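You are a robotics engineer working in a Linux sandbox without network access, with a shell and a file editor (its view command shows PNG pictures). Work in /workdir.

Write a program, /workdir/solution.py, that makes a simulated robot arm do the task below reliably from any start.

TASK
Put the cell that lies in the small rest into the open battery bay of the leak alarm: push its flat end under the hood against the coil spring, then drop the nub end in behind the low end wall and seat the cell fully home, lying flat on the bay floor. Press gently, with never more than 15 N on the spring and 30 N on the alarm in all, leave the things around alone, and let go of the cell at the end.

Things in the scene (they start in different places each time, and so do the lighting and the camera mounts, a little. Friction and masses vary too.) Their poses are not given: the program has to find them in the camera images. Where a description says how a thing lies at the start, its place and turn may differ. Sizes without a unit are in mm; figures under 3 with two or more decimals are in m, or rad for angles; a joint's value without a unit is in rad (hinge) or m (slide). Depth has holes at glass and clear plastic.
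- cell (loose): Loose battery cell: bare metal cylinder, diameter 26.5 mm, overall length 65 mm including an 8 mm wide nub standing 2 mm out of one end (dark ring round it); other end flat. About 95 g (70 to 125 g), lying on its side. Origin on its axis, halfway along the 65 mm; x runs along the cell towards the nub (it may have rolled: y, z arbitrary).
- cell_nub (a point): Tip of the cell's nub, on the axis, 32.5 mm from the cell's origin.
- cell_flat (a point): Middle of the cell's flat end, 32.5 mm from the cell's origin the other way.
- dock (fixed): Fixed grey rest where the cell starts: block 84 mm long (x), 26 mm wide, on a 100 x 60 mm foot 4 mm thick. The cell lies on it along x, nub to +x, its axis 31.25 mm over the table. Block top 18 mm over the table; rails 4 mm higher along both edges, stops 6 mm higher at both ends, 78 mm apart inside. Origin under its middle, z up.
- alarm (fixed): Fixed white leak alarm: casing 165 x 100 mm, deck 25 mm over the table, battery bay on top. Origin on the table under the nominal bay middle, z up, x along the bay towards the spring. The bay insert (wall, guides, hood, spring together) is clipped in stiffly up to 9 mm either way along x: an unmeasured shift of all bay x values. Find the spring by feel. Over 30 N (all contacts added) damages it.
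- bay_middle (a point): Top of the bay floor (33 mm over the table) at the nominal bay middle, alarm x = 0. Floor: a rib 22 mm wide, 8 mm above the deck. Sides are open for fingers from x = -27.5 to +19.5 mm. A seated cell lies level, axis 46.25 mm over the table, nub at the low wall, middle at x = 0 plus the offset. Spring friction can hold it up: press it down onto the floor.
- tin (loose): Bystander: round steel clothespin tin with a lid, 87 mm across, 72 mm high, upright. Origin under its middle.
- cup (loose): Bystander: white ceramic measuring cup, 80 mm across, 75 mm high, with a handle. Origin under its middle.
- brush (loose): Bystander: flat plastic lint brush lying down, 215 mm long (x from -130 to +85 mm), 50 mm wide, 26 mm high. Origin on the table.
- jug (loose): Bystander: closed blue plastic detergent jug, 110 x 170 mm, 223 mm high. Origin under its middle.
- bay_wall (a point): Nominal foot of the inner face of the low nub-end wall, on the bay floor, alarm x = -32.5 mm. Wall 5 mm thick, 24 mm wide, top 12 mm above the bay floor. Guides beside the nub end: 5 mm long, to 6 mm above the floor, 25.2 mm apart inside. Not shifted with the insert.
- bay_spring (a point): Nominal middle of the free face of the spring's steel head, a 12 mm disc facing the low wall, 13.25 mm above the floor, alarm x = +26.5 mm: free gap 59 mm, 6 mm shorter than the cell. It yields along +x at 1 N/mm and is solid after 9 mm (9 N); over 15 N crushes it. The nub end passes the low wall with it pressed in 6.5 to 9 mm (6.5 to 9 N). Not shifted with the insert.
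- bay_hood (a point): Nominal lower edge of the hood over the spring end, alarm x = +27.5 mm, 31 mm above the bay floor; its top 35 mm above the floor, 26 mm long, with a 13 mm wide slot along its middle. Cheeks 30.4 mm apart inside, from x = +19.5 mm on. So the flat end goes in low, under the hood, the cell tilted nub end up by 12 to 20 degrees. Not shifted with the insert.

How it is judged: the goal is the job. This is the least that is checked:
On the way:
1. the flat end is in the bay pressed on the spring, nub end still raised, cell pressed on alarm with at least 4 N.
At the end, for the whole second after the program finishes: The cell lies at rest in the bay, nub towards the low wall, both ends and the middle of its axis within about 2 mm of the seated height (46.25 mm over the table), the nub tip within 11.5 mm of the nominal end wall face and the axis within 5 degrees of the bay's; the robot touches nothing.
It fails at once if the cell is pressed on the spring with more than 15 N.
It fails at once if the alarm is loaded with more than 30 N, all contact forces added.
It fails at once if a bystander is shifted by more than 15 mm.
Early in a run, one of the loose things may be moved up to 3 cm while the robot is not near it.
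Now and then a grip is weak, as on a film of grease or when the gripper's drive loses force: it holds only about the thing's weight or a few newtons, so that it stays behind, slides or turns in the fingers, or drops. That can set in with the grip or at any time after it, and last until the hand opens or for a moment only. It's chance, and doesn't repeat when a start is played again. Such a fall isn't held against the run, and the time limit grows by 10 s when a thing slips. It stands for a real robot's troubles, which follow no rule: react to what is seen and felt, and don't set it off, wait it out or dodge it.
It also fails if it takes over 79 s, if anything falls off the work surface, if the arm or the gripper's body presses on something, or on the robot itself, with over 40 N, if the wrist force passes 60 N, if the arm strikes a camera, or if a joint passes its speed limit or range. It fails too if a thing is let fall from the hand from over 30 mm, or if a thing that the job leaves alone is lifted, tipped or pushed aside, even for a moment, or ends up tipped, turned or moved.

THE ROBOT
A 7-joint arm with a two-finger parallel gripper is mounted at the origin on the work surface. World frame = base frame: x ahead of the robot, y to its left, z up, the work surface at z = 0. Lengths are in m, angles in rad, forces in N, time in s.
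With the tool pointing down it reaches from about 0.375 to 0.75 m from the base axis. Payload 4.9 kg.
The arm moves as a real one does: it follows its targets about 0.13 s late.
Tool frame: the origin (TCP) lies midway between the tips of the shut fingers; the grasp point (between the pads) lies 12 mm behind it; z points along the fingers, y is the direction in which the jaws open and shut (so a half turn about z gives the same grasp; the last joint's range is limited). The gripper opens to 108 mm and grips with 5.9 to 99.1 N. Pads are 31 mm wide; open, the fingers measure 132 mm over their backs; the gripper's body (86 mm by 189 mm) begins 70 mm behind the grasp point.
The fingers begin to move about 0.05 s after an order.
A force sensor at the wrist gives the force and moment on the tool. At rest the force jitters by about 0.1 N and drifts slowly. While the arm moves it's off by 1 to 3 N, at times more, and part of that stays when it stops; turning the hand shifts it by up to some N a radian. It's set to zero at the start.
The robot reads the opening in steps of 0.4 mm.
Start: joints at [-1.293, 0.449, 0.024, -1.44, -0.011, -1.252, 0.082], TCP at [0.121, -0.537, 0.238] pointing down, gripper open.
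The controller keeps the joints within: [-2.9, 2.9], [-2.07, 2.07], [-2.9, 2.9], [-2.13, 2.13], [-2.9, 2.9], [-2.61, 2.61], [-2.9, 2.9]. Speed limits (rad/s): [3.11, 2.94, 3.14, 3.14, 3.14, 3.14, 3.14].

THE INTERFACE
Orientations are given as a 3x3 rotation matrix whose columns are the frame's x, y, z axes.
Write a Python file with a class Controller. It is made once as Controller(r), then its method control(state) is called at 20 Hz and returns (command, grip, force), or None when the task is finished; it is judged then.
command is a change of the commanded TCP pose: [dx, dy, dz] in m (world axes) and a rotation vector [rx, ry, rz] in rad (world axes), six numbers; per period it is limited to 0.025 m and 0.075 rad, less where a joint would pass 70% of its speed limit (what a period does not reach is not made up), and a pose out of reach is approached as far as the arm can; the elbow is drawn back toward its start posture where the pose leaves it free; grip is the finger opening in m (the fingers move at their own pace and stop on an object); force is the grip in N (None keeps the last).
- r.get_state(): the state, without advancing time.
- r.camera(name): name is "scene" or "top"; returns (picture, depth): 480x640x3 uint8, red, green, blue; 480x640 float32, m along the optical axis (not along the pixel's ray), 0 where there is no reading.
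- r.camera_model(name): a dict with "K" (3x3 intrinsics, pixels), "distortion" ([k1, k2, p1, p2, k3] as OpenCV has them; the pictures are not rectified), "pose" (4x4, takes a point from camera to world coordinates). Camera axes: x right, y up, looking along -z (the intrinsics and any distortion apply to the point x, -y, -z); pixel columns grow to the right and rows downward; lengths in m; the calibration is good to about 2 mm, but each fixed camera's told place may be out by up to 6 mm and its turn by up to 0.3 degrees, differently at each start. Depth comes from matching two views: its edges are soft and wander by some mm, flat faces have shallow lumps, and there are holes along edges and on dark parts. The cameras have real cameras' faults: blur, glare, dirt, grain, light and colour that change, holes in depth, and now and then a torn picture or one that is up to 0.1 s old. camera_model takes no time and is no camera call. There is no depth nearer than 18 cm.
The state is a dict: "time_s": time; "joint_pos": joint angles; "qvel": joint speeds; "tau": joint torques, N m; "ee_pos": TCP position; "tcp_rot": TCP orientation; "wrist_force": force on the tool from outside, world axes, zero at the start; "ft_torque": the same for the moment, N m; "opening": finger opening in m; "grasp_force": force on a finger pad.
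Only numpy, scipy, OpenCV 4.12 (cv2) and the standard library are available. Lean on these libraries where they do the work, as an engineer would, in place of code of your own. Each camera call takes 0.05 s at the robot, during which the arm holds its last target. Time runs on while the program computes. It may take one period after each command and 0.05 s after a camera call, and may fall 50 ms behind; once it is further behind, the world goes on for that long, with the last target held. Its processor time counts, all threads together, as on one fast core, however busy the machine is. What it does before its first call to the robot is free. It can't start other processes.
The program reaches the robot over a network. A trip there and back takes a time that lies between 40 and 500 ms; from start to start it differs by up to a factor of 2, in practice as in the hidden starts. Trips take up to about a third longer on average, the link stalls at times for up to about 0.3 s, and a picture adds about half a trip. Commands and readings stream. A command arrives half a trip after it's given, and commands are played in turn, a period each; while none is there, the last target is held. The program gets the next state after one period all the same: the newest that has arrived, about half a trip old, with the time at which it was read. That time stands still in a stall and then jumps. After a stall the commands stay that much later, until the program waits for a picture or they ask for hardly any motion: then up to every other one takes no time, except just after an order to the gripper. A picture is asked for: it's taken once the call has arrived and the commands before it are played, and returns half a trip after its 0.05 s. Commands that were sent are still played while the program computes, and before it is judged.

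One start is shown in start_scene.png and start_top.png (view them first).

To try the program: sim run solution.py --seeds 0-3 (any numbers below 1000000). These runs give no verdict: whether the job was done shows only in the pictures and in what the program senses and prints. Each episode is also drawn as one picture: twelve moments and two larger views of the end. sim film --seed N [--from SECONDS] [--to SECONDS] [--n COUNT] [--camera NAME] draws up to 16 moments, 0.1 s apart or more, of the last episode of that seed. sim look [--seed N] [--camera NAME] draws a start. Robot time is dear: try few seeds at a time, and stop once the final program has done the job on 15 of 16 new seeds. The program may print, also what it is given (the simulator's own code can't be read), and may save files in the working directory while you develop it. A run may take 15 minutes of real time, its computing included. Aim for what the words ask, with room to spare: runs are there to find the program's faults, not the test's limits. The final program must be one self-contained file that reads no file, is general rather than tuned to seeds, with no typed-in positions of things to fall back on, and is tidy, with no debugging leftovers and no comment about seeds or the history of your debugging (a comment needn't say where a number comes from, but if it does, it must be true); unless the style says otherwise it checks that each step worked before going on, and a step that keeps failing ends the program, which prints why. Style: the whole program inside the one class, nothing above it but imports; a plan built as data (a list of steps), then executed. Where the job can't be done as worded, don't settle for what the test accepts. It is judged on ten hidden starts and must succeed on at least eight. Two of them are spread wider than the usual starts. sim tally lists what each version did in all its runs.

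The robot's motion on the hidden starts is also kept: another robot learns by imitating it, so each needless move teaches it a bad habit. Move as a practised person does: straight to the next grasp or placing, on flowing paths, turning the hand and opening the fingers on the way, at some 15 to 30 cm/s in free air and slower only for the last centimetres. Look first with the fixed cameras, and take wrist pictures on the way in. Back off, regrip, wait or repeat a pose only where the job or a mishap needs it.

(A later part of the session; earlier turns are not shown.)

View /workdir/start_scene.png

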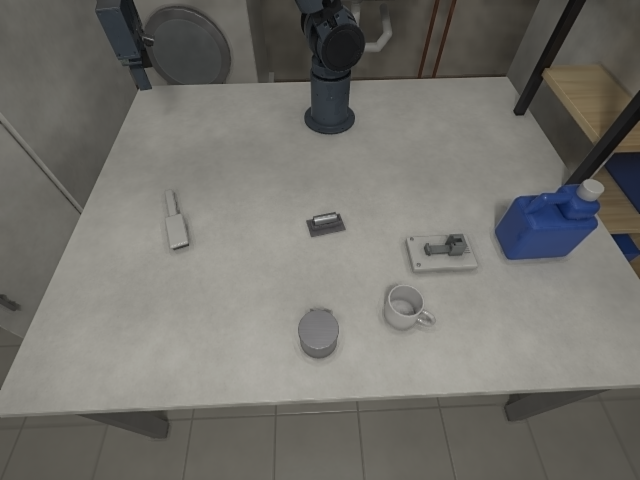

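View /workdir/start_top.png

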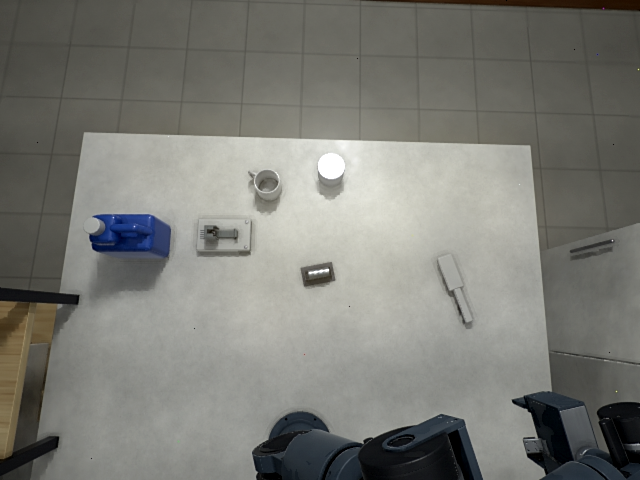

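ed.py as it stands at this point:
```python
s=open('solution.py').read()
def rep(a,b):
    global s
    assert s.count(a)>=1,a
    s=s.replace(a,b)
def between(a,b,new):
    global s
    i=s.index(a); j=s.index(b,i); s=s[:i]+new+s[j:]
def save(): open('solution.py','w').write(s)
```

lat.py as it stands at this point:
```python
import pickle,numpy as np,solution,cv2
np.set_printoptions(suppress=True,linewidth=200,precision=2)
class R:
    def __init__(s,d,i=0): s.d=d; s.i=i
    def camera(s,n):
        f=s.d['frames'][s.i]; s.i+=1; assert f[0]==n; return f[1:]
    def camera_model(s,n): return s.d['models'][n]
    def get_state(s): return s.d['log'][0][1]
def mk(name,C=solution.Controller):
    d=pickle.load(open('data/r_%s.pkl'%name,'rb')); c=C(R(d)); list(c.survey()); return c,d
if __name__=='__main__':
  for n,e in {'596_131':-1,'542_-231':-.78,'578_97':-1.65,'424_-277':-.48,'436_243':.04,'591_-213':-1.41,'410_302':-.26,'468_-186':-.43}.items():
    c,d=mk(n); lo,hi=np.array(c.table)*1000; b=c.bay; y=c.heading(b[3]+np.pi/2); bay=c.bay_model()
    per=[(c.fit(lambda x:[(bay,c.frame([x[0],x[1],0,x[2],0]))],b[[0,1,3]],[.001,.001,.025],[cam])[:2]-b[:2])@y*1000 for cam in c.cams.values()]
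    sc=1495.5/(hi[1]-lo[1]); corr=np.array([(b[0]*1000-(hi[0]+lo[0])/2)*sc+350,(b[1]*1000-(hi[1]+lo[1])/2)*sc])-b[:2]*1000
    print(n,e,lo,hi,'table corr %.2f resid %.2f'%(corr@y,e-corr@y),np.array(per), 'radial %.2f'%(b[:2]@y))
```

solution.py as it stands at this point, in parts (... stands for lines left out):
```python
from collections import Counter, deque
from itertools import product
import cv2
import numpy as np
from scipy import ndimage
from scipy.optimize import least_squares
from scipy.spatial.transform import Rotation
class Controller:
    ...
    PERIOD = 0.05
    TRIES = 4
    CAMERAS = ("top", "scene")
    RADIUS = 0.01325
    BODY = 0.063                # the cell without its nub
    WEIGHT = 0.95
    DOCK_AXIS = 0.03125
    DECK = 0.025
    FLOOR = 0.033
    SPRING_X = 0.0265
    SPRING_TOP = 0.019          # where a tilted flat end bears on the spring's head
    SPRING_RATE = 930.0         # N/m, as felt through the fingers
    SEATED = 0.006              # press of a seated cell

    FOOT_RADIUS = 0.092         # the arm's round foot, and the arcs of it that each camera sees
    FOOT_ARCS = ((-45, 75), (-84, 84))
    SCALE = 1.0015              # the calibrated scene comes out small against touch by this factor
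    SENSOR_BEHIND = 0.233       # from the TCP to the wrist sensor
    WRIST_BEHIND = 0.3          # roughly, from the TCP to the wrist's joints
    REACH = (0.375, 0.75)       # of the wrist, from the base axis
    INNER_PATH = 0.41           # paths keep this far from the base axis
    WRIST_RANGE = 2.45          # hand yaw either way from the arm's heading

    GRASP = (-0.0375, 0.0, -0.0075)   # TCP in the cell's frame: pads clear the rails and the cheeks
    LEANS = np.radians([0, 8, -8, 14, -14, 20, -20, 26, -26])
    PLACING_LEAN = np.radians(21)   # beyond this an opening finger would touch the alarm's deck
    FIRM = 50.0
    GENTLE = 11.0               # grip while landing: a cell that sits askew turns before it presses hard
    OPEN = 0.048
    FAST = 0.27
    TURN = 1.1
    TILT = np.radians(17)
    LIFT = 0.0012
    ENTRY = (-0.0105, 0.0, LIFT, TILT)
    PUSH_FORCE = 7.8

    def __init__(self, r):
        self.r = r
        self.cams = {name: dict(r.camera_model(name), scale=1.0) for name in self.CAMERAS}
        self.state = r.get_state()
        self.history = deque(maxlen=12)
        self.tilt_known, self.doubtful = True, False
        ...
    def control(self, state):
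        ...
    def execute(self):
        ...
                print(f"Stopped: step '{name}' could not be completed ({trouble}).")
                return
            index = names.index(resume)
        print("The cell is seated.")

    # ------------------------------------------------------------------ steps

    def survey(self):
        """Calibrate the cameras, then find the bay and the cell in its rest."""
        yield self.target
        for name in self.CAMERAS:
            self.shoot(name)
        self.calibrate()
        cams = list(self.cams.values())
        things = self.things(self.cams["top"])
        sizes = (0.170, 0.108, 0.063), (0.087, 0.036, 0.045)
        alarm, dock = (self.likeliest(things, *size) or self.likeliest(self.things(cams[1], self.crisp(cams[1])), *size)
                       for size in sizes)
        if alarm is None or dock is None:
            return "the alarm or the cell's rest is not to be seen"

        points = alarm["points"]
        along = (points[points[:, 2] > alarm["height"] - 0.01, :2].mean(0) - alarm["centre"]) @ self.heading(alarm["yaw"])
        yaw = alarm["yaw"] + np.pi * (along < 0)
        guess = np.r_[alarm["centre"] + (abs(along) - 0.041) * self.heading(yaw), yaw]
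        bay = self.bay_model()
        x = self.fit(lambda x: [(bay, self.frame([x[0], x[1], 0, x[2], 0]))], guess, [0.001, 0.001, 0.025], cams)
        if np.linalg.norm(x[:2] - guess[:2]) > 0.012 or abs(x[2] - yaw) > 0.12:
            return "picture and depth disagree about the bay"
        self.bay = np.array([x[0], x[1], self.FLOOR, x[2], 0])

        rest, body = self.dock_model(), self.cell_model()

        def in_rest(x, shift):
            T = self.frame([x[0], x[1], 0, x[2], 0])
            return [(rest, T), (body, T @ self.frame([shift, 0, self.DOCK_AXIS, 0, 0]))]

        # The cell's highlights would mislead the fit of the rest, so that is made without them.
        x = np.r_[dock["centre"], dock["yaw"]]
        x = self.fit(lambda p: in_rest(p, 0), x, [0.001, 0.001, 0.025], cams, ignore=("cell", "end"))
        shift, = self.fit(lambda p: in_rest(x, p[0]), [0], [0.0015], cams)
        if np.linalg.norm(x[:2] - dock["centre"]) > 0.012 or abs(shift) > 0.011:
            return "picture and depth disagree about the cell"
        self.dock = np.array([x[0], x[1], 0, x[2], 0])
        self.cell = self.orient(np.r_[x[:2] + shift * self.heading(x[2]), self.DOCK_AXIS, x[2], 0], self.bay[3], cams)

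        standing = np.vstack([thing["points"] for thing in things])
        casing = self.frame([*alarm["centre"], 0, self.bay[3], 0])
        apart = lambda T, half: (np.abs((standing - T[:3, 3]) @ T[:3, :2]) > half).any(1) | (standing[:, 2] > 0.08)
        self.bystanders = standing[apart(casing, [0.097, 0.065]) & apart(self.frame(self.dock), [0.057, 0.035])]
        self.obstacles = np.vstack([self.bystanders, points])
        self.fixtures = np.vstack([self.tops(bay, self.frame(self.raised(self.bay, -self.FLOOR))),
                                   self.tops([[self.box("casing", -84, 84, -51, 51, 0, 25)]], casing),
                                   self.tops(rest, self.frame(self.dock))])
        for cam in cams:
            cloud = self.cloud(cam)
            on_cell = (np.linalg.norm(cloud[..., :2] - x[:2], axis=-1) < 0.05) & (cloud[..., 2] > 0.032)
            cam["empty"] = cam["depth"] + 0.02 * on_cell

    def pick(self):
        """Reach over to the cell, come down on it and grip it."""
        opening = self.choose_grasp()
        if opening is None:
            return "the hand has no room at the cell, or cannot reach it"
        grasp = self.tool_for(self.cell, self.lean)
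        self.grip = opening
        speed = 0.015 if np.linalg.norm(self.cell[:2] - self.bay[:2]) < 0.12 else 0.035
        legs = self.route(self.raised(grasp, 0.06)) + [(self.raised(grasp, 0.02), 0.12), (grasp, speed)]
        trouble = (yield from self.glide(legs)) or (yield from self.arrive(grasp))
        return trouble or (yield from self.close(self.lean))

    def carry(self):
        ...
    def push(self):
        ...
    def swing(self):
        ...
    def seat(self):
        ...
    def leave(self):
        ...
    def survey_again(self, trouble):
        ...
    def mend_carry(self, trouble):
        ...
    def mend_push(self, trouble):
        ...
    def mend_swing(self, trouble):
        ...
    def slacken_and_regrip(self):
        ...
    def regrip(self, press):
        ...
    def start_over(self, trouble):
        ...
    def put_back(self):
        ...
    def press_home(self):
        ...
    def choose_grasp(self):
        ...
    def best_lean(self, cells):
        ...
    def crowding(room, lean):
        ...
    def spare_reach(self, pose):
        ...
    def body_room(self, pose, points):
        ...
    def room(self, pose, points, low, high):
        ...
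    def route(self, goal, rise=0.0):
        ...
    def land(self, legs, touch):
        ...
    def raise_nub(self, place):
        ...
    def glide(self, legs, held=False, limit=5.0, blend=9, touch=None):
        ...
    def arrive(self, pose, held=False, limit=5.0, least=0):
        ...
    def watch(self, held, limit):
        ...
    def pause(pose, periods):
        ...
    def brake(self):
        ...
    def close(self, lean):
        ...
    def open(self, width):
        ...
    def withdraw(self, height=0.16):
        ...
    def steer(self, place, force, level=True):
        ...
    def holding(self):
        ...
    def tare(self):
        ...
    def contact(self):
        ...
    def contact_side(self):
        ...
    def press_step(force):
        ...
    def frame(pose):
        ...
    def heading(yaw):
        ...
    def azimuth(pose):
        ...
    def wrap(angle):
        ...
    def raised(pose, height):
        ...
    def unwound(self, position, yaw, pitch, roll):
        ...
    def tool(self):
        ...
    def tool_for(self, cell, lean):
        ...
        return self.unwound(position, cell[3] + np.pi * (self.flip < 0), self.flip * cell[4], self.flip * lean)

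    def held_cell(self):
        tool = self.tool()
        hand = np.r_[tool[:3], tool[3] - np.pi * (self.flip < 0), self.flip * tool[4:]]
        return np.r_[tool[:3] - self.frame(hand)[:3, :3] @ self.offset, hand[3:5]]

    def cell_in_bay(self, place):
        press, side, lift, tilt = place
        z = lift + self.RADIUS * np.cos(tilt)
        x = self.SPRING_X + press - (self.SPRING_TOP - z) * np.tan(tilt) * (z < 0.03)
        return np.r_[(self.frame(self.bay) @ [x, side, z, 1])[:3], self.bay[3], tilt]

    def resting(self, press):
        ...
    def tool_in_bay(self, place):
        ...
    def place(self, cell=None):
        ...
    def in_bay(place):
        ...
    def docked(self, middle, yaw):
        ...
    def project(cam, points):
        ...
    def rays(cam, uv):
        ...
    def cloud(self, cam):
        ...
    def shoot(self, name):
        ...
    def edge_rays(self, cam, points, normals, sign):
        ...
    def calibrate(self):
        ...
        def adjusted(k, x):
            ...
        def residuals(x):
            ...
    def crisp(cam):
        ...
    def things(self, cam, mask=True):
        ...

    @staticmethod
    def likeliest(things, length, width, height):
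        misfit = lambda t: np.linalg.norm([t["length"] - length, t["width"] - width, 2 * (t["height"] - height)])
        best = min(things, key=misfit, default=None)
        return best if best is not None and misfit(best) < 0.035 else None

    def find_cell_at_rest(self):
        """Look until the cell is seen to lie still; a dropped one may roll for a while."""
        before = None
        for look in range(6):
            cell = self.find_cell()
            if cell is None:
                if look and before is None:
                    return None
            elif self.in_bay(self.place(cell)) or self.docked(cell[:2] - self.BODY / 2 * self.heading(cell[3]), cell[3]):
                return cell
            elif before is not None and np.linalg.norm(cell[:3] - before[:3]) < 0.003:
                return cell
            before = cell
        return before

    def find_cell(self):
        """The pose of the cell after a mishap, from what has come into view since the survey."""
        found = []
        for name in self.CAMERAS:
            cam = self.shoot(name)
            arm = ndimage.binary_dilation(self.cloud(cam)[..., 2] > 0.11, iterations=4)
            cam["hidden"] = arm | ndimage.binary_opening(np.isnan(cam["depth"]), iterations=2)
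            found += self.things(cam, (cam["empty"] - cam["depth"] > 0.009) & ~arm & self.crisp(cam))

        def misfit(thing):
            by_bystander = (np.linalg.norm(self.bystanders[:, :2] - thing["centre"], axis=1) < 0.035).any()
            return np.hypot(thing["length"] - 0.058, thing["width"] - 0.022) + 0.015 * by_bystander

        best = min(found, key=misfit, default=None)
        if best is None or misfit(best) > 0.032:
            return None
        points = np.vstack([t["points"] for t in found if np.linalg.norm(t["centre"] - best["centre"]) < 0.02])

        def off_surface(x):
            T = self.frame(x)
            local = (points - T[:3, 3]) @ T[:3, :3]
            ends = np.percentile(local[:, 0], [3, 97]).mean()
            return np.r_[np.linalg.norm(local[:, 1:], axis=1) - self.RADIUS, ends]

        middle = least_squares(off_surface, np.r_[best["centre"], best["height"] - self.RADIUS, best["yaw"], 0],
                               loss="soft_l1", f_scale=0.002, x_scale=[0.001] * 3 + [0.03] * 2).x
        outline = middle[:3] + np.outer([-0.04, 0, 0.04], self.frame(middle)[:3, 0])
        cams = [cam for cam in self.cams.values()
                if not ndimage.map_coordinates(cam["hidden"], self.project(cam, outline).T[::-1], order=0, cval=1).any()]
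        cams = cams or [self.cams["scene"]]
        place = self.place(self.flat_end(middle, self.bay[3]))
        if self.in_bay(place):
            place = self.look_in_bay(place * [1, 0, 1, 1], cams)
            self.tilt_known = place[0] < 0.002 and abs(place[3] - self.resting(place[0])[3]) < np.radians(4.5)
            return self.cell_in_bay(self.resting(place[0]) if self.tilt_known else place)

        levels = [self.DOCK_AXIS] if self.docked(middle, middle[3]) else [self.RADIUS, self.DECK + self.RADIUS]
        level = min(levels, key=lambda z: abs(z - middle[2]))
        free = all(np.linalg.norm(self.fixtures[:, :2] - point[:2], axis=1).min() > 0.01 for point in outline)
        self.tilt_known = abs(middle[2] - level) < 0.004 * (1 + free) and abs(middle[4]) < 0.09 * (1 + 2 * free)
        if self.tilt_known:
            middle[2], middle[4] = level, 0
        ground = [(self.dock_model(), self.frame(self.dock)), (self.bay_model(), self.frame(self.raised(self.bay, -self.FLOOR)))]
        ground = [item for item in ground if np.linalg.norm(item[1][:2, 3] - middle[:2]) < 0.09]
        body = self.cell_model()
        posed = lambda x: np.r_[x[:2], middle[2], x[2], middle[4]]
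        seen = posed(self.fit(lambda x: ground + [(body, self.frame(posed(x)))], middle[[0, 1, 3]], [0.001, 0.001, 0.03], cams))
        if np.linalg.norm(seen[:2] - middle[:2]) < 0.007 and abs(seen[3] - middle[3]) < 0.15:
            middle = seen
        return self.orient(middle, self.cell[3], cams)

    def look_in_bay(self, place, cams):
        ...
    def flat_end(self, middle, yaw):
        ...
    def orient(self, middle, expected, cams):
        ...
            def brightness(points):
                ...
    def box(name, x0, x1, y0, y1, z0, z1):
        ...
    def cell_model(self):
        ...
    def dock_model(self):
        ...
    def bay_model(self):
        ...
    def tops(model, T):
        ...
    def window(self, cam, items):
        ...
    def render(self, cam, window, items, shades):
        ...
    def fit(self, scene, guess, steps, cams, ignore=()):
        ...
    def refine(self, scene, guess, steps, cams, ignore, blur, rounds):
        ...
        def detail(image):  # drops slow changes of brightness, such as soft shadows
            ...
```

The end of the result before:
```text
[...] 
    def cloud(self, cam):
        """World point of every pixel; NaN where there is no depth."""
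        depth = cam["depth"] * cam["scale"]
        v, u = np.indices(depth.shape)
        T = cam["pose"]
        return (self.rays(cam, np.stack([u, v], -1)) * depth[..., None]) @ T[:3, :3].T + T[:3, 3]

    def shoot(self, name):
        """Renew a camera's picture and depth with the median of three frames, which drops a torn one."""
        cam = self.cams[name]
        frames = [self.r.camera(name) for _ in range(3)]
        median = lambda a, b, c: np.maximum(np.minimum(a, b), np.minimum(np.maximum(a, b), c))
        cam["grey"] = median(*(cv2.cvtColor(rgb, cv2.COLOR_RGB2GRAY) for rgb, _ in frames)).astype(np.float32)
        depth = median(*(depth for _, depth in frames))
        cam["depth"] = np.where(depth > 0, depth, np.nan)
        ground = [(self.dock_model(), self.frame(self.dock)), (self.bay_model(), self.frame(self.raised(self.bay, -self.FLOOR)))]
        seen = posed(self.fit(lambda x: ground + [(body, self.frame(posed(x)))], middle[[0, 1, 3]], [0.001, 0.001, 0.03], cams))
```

```bash
cd /workdir; python3 - <<'E'
from ed import *
between("        ground = [(self.dock_model()","        if np.linalg.norm(seen[:2]",'''        ground = [(self.dock_model(), self.frame(self.dock)), (self.bay_model(), self.alarm_frame())]
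        ground = [(model, T) for model, T in ground if np.linalg.norm(T[:2, 3] - middle[:2]) < 0.09]
        body = self.cell_model()
        posed = lambda x: np.r_[x[:2], middle[2], x[2], middle[4]]
        scene = lambda x: ground + [(body, self.frame(posed(x)))]
        seen = posed(self.fit(scene, middle[[0, 1, 3]], [0.001, 0.001, 0.03], cams))
''')
rep("self.frame(self.raised(self.bay, -self.FLOOR))","self.alarm_frame()")
rep("    def cell_in_bay(self","""    def alarm_frame(self):
        return self.frame(self.raised(self.bay, -self.FLOOR))

    def cell_in_bay(self""")
between("    def survey(self)","    def pick(self)",'''    def survey(self):
        """Calibrate the cameras, then find the bay, the cell in its rest and the things around."""
        yield self.target
        for name in self.CAMERAS:
            self.shoot(name)
        self.calibrate()
        things, scene = self.things(self.cams["top"]), self.cams["scene"]
        alarm, dock = (self.likeliest(things, *size) or self.likeliest(self.things(scene, self.crisp(scene)), *size)
                       for size in self.OUTLINES)
        if alarm is None or dock is None:
            return "the alarm or the cell's rest is not to be seen"
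        return self.find_bay(alarm) or self.find_dock(dock) or self.map_surroundings(things, alarm)

''')
rep("    def find_cell_at_rest(self)",'''    def find_bay(self, alarm):
        """Guess the bay's pose from the hood in the alarm's depth points, then fit it to the pictures."""
        points = alarm["points"]
        hood = points[points[:, 2] > alarm["height"] - 0.01, :2].mean(0)
        along = (hood - alarm["centre"]) @ self.heading(alarm["yaw"])
        yaw = alarm["yaw"] + np.pi * (along < 0)
        guess = np.r_[alarm["centre"] + (abs(along) - 0.041) * self.heading(yaw), yaw]
        bay = self.bay_model()
        x = self.fit(lambda p: [(bay, self.frame([p[0], p[1], 0, p[2], 0]))], guess, [0.001, 0.001, 0.025],
                     list(self.cams.values()))
        if np.linalg.norm(x[:2] - guess[:2]) > 0.012 or abs(x[2] - yaw) > 0.12:
            return "picture and depth disagree about the bay"
        self.bay = np.array([x[0], x[1], self.FLOOR, x[2], 0])

    def find_dock(self, dock):
        """Fit the rest, leaving out the cell's misleading highlights, then the cell's place along it."""
        cams, rest, body = list(self.cams.values()), self.dock_model(), self.cell_model()

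        def scene(x, shift):
            T = self.frame([x[0], x[1], 0, x[2], 0])
            return [(rest, T), (body, T @ self.frame([shift, 0, self.DOCK_AXIS, 0, 0]))]

        guess = np.r_[dock["centre"], dock["yaw"]]
        x = self.fit(lambda p: scene(p, 0), guess, [0.001, 0.001, 0.025], cams, ignore=("cell", "end"))
        shift, = self.fit(lambda p: scene(x, p[0]), [0], [0.0015], cams)
        if np.linalg.norm(x[:2] - guess[:2]) > 0.012 or abs(shift) > 0.011:
            return "picture and depth disagree about the cell"
        self.dock = np.array([x[0], x[1], 0, x[2], 0])
        self.cell = self.orient(np.r_[x[:2] + shift * self.heading(x[2]), self.DOCK_AXIS, x[2], 0], self.bay[3], cams)

    def map_surroundings(self, things, alarm):
        """Note what the hand must keep clear of, and each camera's depth as it is without the cell."""
        standing = np.vstack([thing["points"] for thing in things])
        casing, dock = self.frame([*alarm["centre"], 0, self.bay[3], 0]), self.frame(self.dock)
        apart = lambda T, half: (np.abs((standing - T[:3, 3]) @ T[:3, :2]) > half).any(1) | (standing[:, 2] > 0.08)
        self.bystanders = standing[apart(casing, [0.097, 0.065]) & apart(dock, [0.057, 0.035])]
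        self.obstacles = np.vstack([self.bystanders, alarm["points"]])
        self.fixtures = np.vstack([self.tops(self.bay_model(), self.alarm_frame()), self.tops(self.dock_model(), dock),
                                   self.tops([[self.box("casing", -84, 84, -51, 51, 0, 25)]], casing)])
        for cam in self.cams.values():
            cloud = self.cloud(cam)
            on_cell = (np.linalg.norm(cloud[..., :2] - self.dock[:2], axis=-1) < 0.05) & (cloud[..., 2] > 0.032)
            cam["empty"] = cam["depth"] + 0.02 * on_cell

    def find_cell_at_rest(self)''')
rep("\n\n    FOOT_RADIUS =","\n    OUTLINES = (0.170, 0.108, 0.063), (0.087, 0.036, 0.045)  # alarm and filled rest, as depth shows them\n\n    FOOT_RADIUS =")
rep("    FIRM = 50.0\n","    FIRM = 50.0                 # grip force\n")
rep("    FAST = 0.27\n    TURN = 1.1\n","    FAST = 0.27                 # m/s in free air\n    TURN = 1.1                  # rad/s\n")
rep("    ENTRY = (-0.0105, 0.0, LIFT, TILT)\n","    ENTRY = (-0.0105, 0.0, LIFT, TILT)   # the place where the push begins\n")
rep("    PUSH_FORCE = 7.8\n","    PUSH_FORCE = 7.8            # midway between the nub clearing the wall and the spring going solid\n")
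save()
E
python3 -m pyflakes solution.py 2>/dev/null; rm -f data/r_692*; python3 -c "
from lat import *
c,d=mk('s16'); print(c.bay,c.cell,c.choose_grasp())"; md5sum solution.py; sim run solution.py --seeds 1000-1007 | grep -v "drawn\|printed:"
```

```text
[ 0.66 -0.17  0.03  1.43  0.  ] [0.64 0.26 0.03 2.4  0.  ] 0.048
ef118c6e86c95120d0227d6b03f9c9cd  solution.py
seed 1000: ran (31.42 s, 0.73 s of it while the program computed)
  peaks (forces smoothed over 0.04 s; joint_speed as a share of its limit): {'wrist_N': 9.62, 'joint_speed': 0.23}
    7.3 s, carry: lost the cell
    16.1 s, carry: bumped
    The cell is seated.
seed 1001: ran (19.2 s, 0.72 s of it while the program computed)
  peaks (forces smoothed over 0.04 s; joint_speed as a share of its limit): {'wrist_N': 14.51, 'joint_speed': 0.38}
    The cell is seated.
seed 1002: ran (18.16 s, 0.47 s of it while the program computed)
  peaks (forces smoothed over 0.04 s; joint_speed as a share of its limit): {'wrist_N': 10.13, 'joint_speed': 0.27}
    The cell is seated.
seed 1003: ran (17.97 s, 0.97 s of it while the program computed)
  peaks (forces smoothed over 0.04 s; joint_speed as a share of its limit): {'wrist_N': 11.14, 'joint_speed': 0.27}
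    The cell is seated.
seed 1004: ran (17.26 s, 0.67 s of it while the program computed)
  peaks (forces smoothed over 0.04 s; joint_speed as a share of its limit): {'wrist_N': 11.96, 'joint_speed': 0.31}
    The cell is seated.
seed 1005: ran (18.12 s, 0.63 s of it while the program computed)
  peaks (forces smoothed over 0.04 s; joint_speed as a share of its limit): {'wrist_N': 10.49, 'joint_speed': 0.23}
    The cell is seated.
seed 1006: ran (18.87 s, 0.74 s of it while the program computed)
  peaks (forces smoothed over 0.04 s; joint_speed as a share of its limit): {'wrist_N': 9.21, 'joint_speed': 0.29}
    The cell is seated.
seed 1007: ran (20.68 s, 0.64 s of it while the program computed)
  peaks (forces smoothed over 0.04 s; joint_speed as a share of its limit): {'wrist_N': 10.17, 'joint_speed': 0.28}
    The cell is seated.
8 run
```

```bash
cd /workdir && md5sum solution.py && sim run solution.py --seeds 1008-1015 | grep -v "drawn\|printed:"
```

```text
ef118c6e86c95120d0227d6b03f9c9cd  solution.py
seed 1008: ran (18.82 s, 0.57 s of it while the program computed)
  peaks (forces smoothed over 0.04 s; joint_speed as a share of its limit): {'wrist_N': 9.31, 'joint_speed': 0.3}
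    The cell is seated.
seed 1009: ran (18.32 s, 0.47 s of it while the program computed)
  peaks (forces smoothed over 0.04 s; joint_speed as a share of its limit): {'wrist_N': 11.11, 'joint_speed': 0.35}
    The cell is seated.
seed 1010: ran (19.17 s, 0.94 s of it while the program computed)
  peaks (forces smoothed over 0.04 s; joint_speed as a share of its limit): {'wrist_N': 8.67, 'joint_speed': 0.2}
    The cell is seated.
seed 1011: ran (21.58 s, 0.75 s of it while the program computed)
  peaks (forces smoothed over 0.04 s; joint_speed as a share of its limit): {'wrist_N': 11.47, 'joint_speed': 0.25}
    The cell is seated.
seed 1012: ran (19.62 s, 0.92 s of it while the program computed)
  peaks (forces smoothed over 0.04 s; joint_speed as a share of its limit): {'wrist_N': 10.33, 'joint_speed': 0.31}
    The cell is seated.
seed 1013: ran (17.5 s, 0.58 s of it while the program computed)
  peaks (forces smoothed over 0.04 s; joint_speed as a share of its limit): {'wrist_N': 11.14, 'joint_speed': 0.26}
    The cell is seated.
seed 1014: ran (19.62 s, 0.66 s of it while the program computed)
  peaks (forces smoothed over 0.04 s; joint_speed as a share of its limit): {'wrist_N': 9.78, 'joint_speed': 0.23}
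    The cell is seated.
seed 1015: ran (20.23 s, 1.51 s of it while the program computed)
  peaks (forces smoothed over 0.04 s; joint_speed as a share of its limit): {'wrist_N': 9.66, 'joint_speed': 0.19}
    The cell is seated.
8 run
```

```bash
cd /workdir && sim tally | tail -40; ls pics | grep 10[01]
```

```text
versions 1-1: 9 runs
version 2, proto.py: 2 runs, on seeds 0-1; peak wrist force 19 N, highest fall 0 mm, largest shift of a thing to be left alone 0 mm
version 3, dev.py: 4 runs, on seeds 0-3; peak wrist force 15 N, highest fall 0 mm, largest shift of a thing to be left alone 0 mm
version 4, dev.py: 8 runs, on seeds 2-9; peak wrist force 21 N, highest fall 0 mm, largest shift of a thing to be left alone 0 mm
version 5, dev.py: 6 runs, on seeds 10-15; peak wrist force 13 N, highest fall 55 mm, largest shift of a thing to be left alone 0 mm
version 6, dev.py: 4 runs, on seeds 16-19; peak wrist force 42 N, highest fall 0 mm, largest shift of a thing to be left alone 2 mm
version 7, dev.py: 4 runs, on seeds 16,20-22; peak wrist force 12 N, highest fall 0 mm, largest shift of a thing to be left alone 0 mm
version 8, dev.py: 8 runs, on seeds 0-7; peak wrist force 27 N, highest fall 1 mm, largest shift of a thing to be left alone 0 mm
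version 9, dev.py: 8 runs, on seeds 23-30; peak wrist force 63 N, highest fall 44 mm, largest shift of a thing to be left alone 0 mm
version 10, dev.py: 4 runs, on seeds 27,31-33; peak wrist force 10 N, highest fall 41 mm, largest shift of a thing to be left alone 0 mm
version 11, dev.py: 2 runs, on seeds 0,4; peak wrist force 14 N, highest fall 0 mm, largest shift of a thing to be left alone 0 mm
version 12, dev.py: 2 runs, on seeds 26,33; peak wrist force 11 N, highest fall 34 mm, largest shift of a thing to be left alone 0 mm
version 13, solution.py as it stands: 16 runs, on seeds 1000-1015; peak wrist force 14 N, highest fall 2 mm, largest shift of a thing to be left alone 0 mm
film_69_1000.png
film_69_1001.png
film_69_1002.png
film_69_1003.png
film_69_1004.png
film_69_1005.png
film_69_1006.png
film_69_1007.png
film_77_1008.png
film_77_1009.png
film_77_1010.png
film_77_1011.png
film_77_1012.png
film_77_1013.png
film_77_1014.png
film_77_1015.png
```

View /workdir/pics/film_69_1000.png

View /workdir/pics/film_77_1011.png

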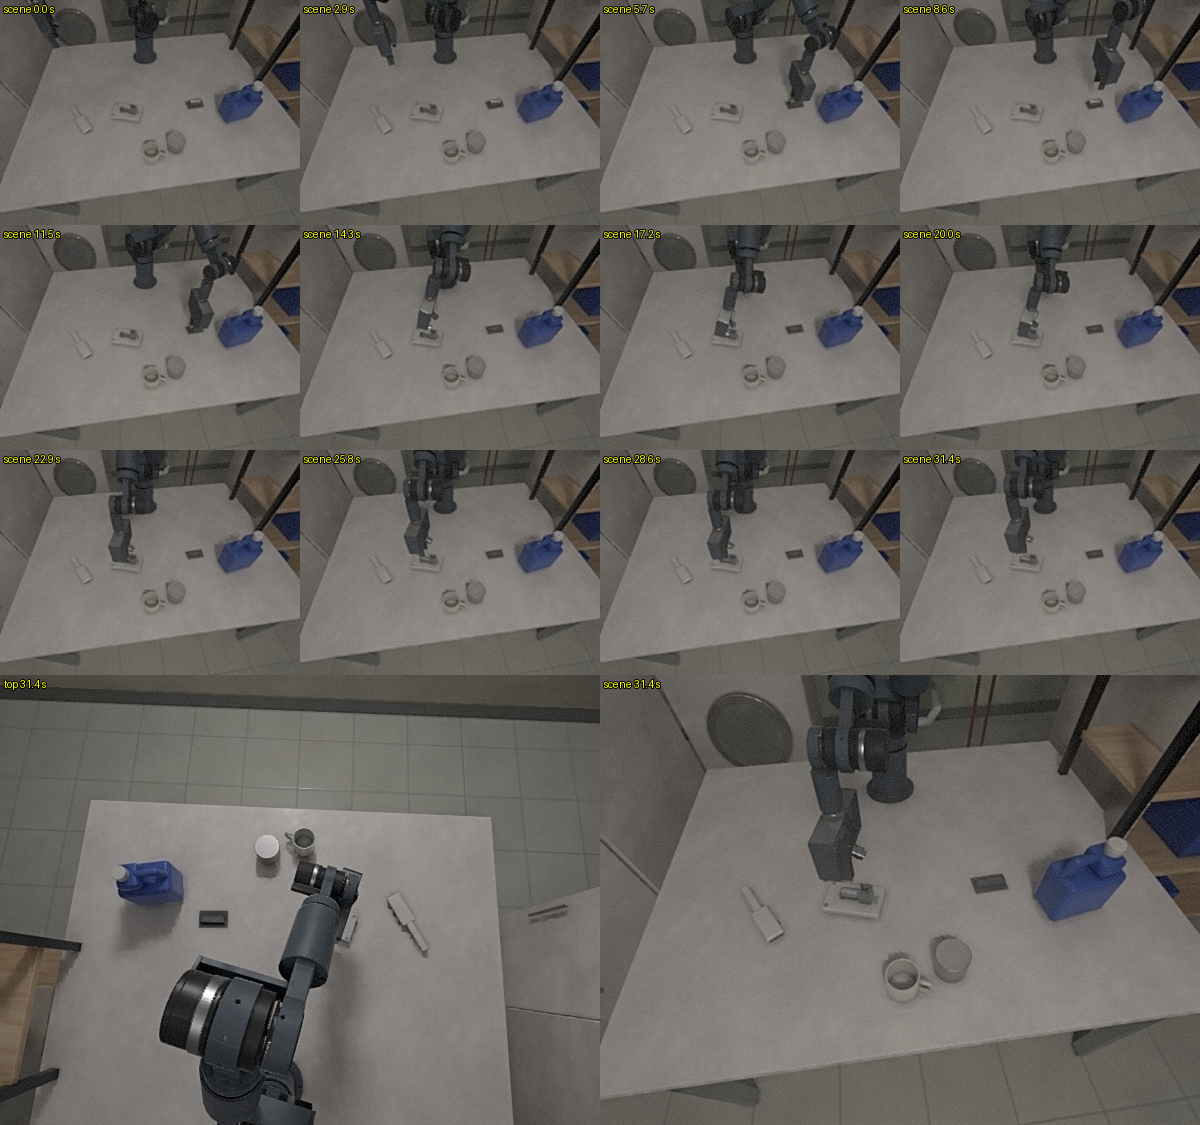

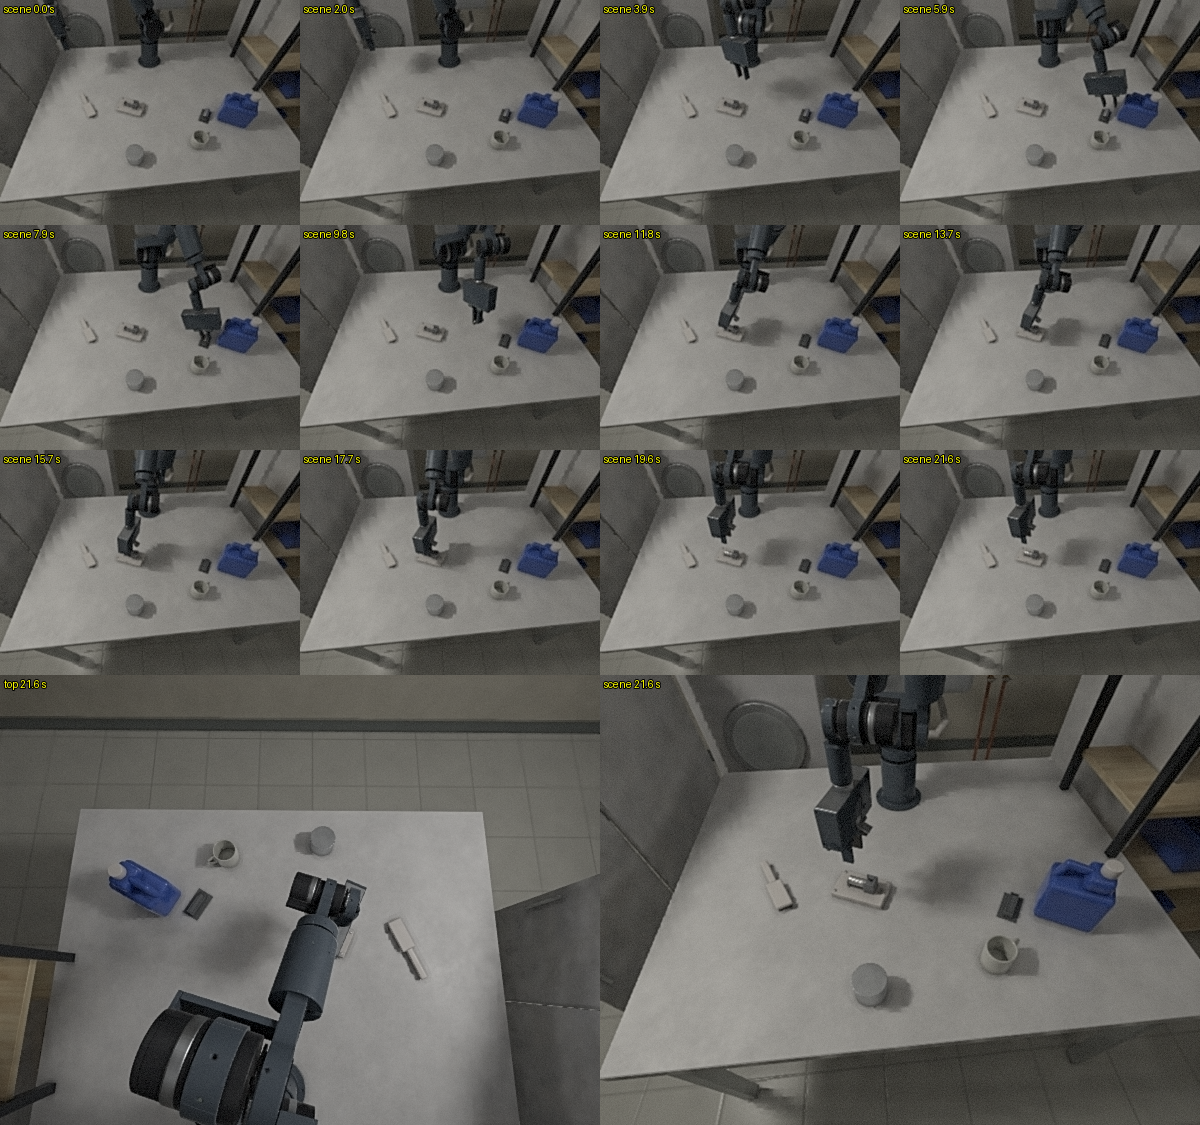

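```bash
cd /workdir && python3 - <<'E'
import cv2,glob,numpy as np
fs=sorted(glob.glob('pics/film_69_100*.png')+glob.glob('pics/film_77_10*.png'),key=lambda f:f[-8:])
t=[]
for f in fs:
    im=cv2.imread(f)[675:,600:]
    c=im[160:280,180:340]
    c=cv2.resize(c,None,fx=2.6,fy=2.6,interpolation=cv2.INTER_CUBIC)
    c=cv2.normalize(c,None,0,255,cv2.NORM_MINMAX)
    cv2.putText(c,f[-8:-4],(4,18),0,.6,(0,255,255),2);t.append(c)
cv2.imwrite('ends.png',np.vstack([np.hstack(t[i:i+4]) for i in range(0,16,4)]))
E
grep -n -i "seed\|debug\|open(" solution.py; head -12 solution.py; grep -n "^[a-zA-Z]" solution.py
```

View /workdir/ends.png

```text
279:        yield from self.open(0.033)
518:    def open(self, width):
527:        yield from self.open(self.OPEN)
from collections import Counter, deque
from itertools import product

import cv2
import numpy as np
from scipy import ndimage
from scipy.optimize import least_squares
from scipy.spatial.transform import Rotation


class Controller:
    """Takes the cell from its rest and clips it into the leak alarm's battery bay.
1:from collections import Counter, deque
2:from itertools import product
4:import cv2
5:import numpy as np
6:from scipy import ndimage
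7:from scipy.optimize import least_squares
8:from scipy.spatial.transform import Rotation
11:class Controller:
```

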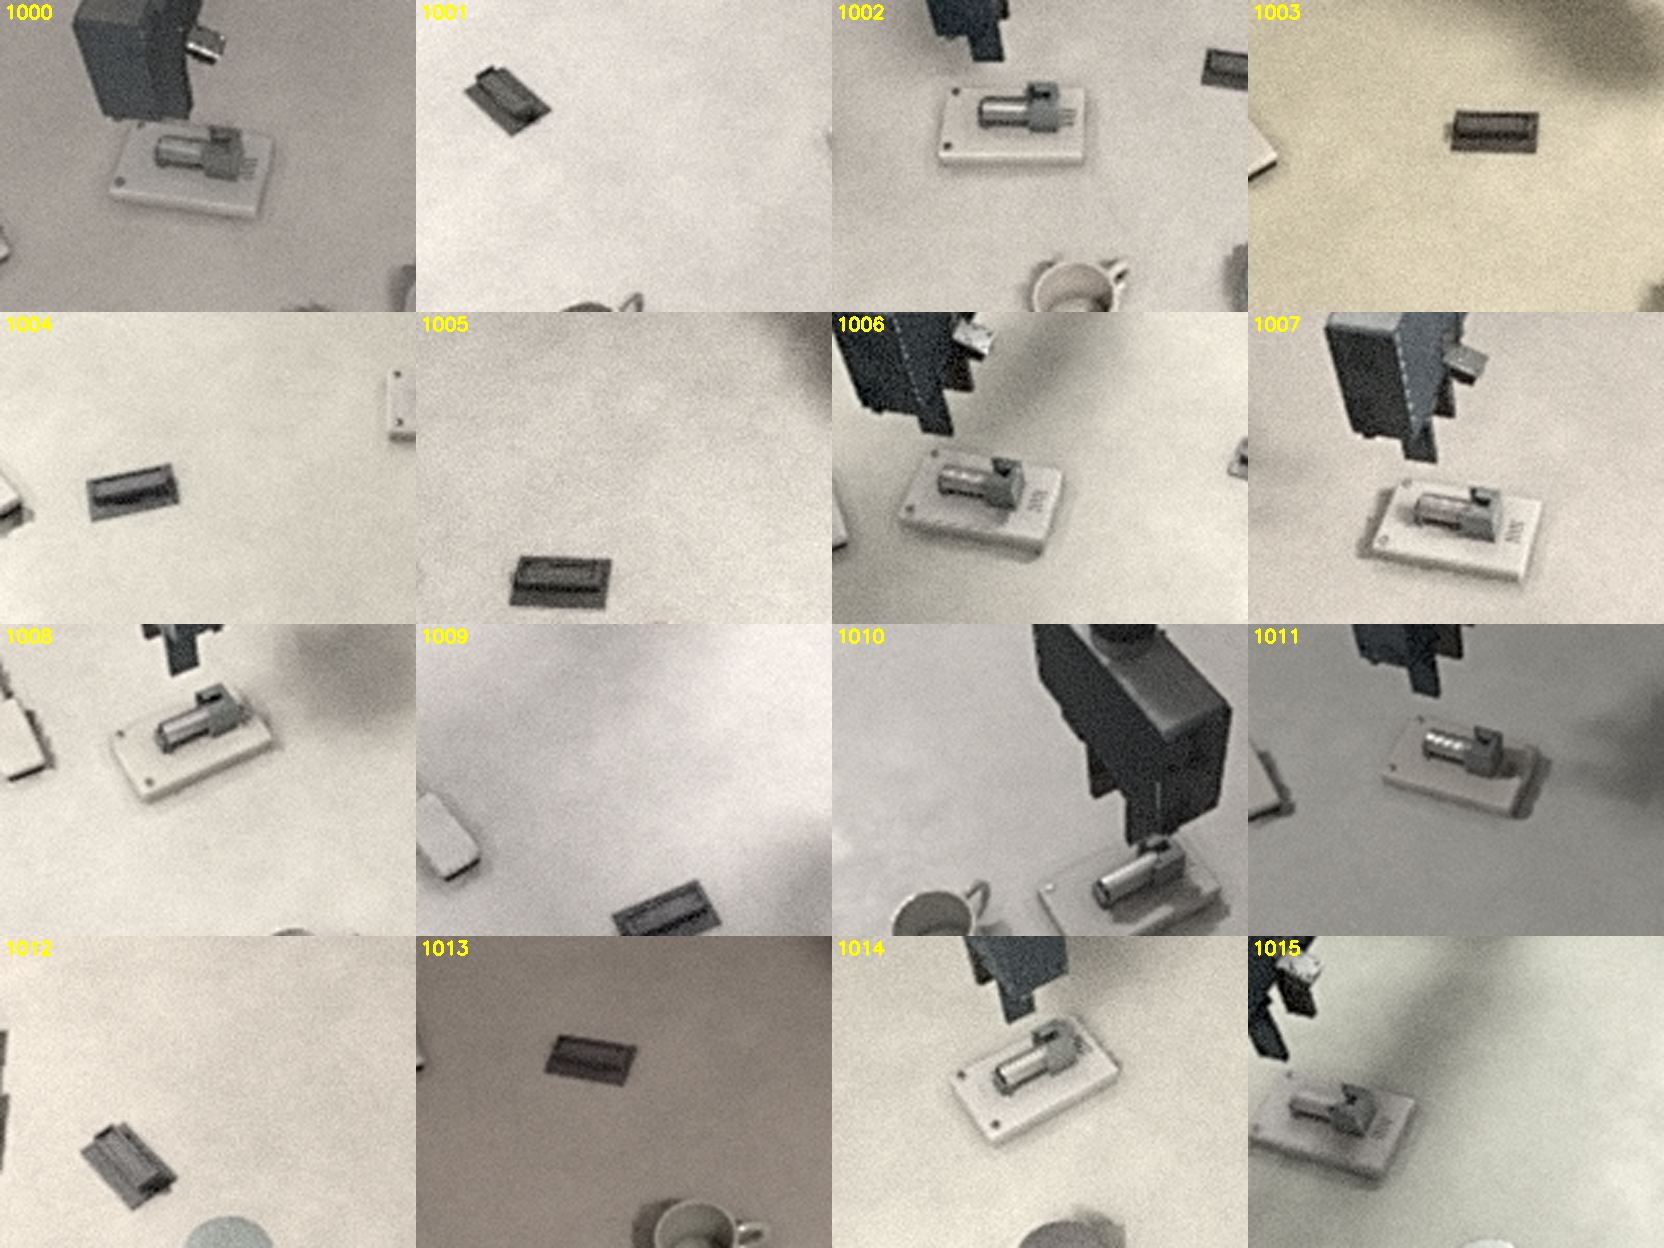

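```bash
cd /workdir && python3 - <<'E'
import cv2,glob,numpy as np
t=[]
for s in (1001,1003,1004,1005,1009,1012,1013,1010):
    f=glob.glob(f'pics/film_*_{s}.png')[0]
    im=cv2.imread(f)[675:,600:]
    c=im[140:290,290:470]
    c=cv2.resize(c,None,fx=2.4,fy=2.4,interpolation=cv2.INTER_CUBIC)
    c=cv2.normalize(c,None,0,255,cv2.NORM_MINMAX)
    cv2.putText(c,str(s),(4,18),0,.6,(0,255,255),2);t.append(c)
cv2.imwrite('ends.png',np.vstack([np.hstack(t[i:i+4]) for i in range(0,8,4)]))
E
```

View /workdir/ends.png

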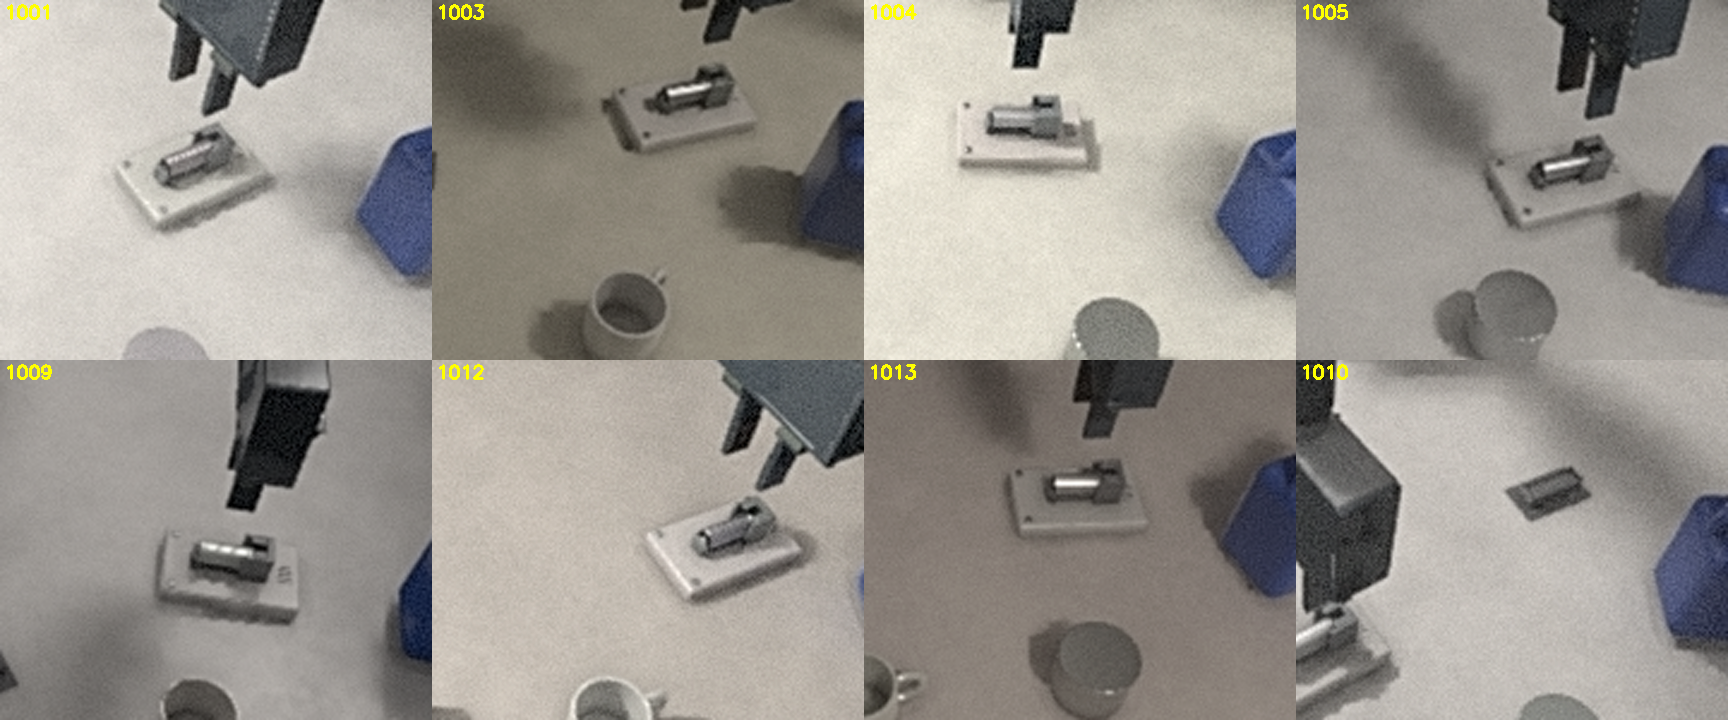

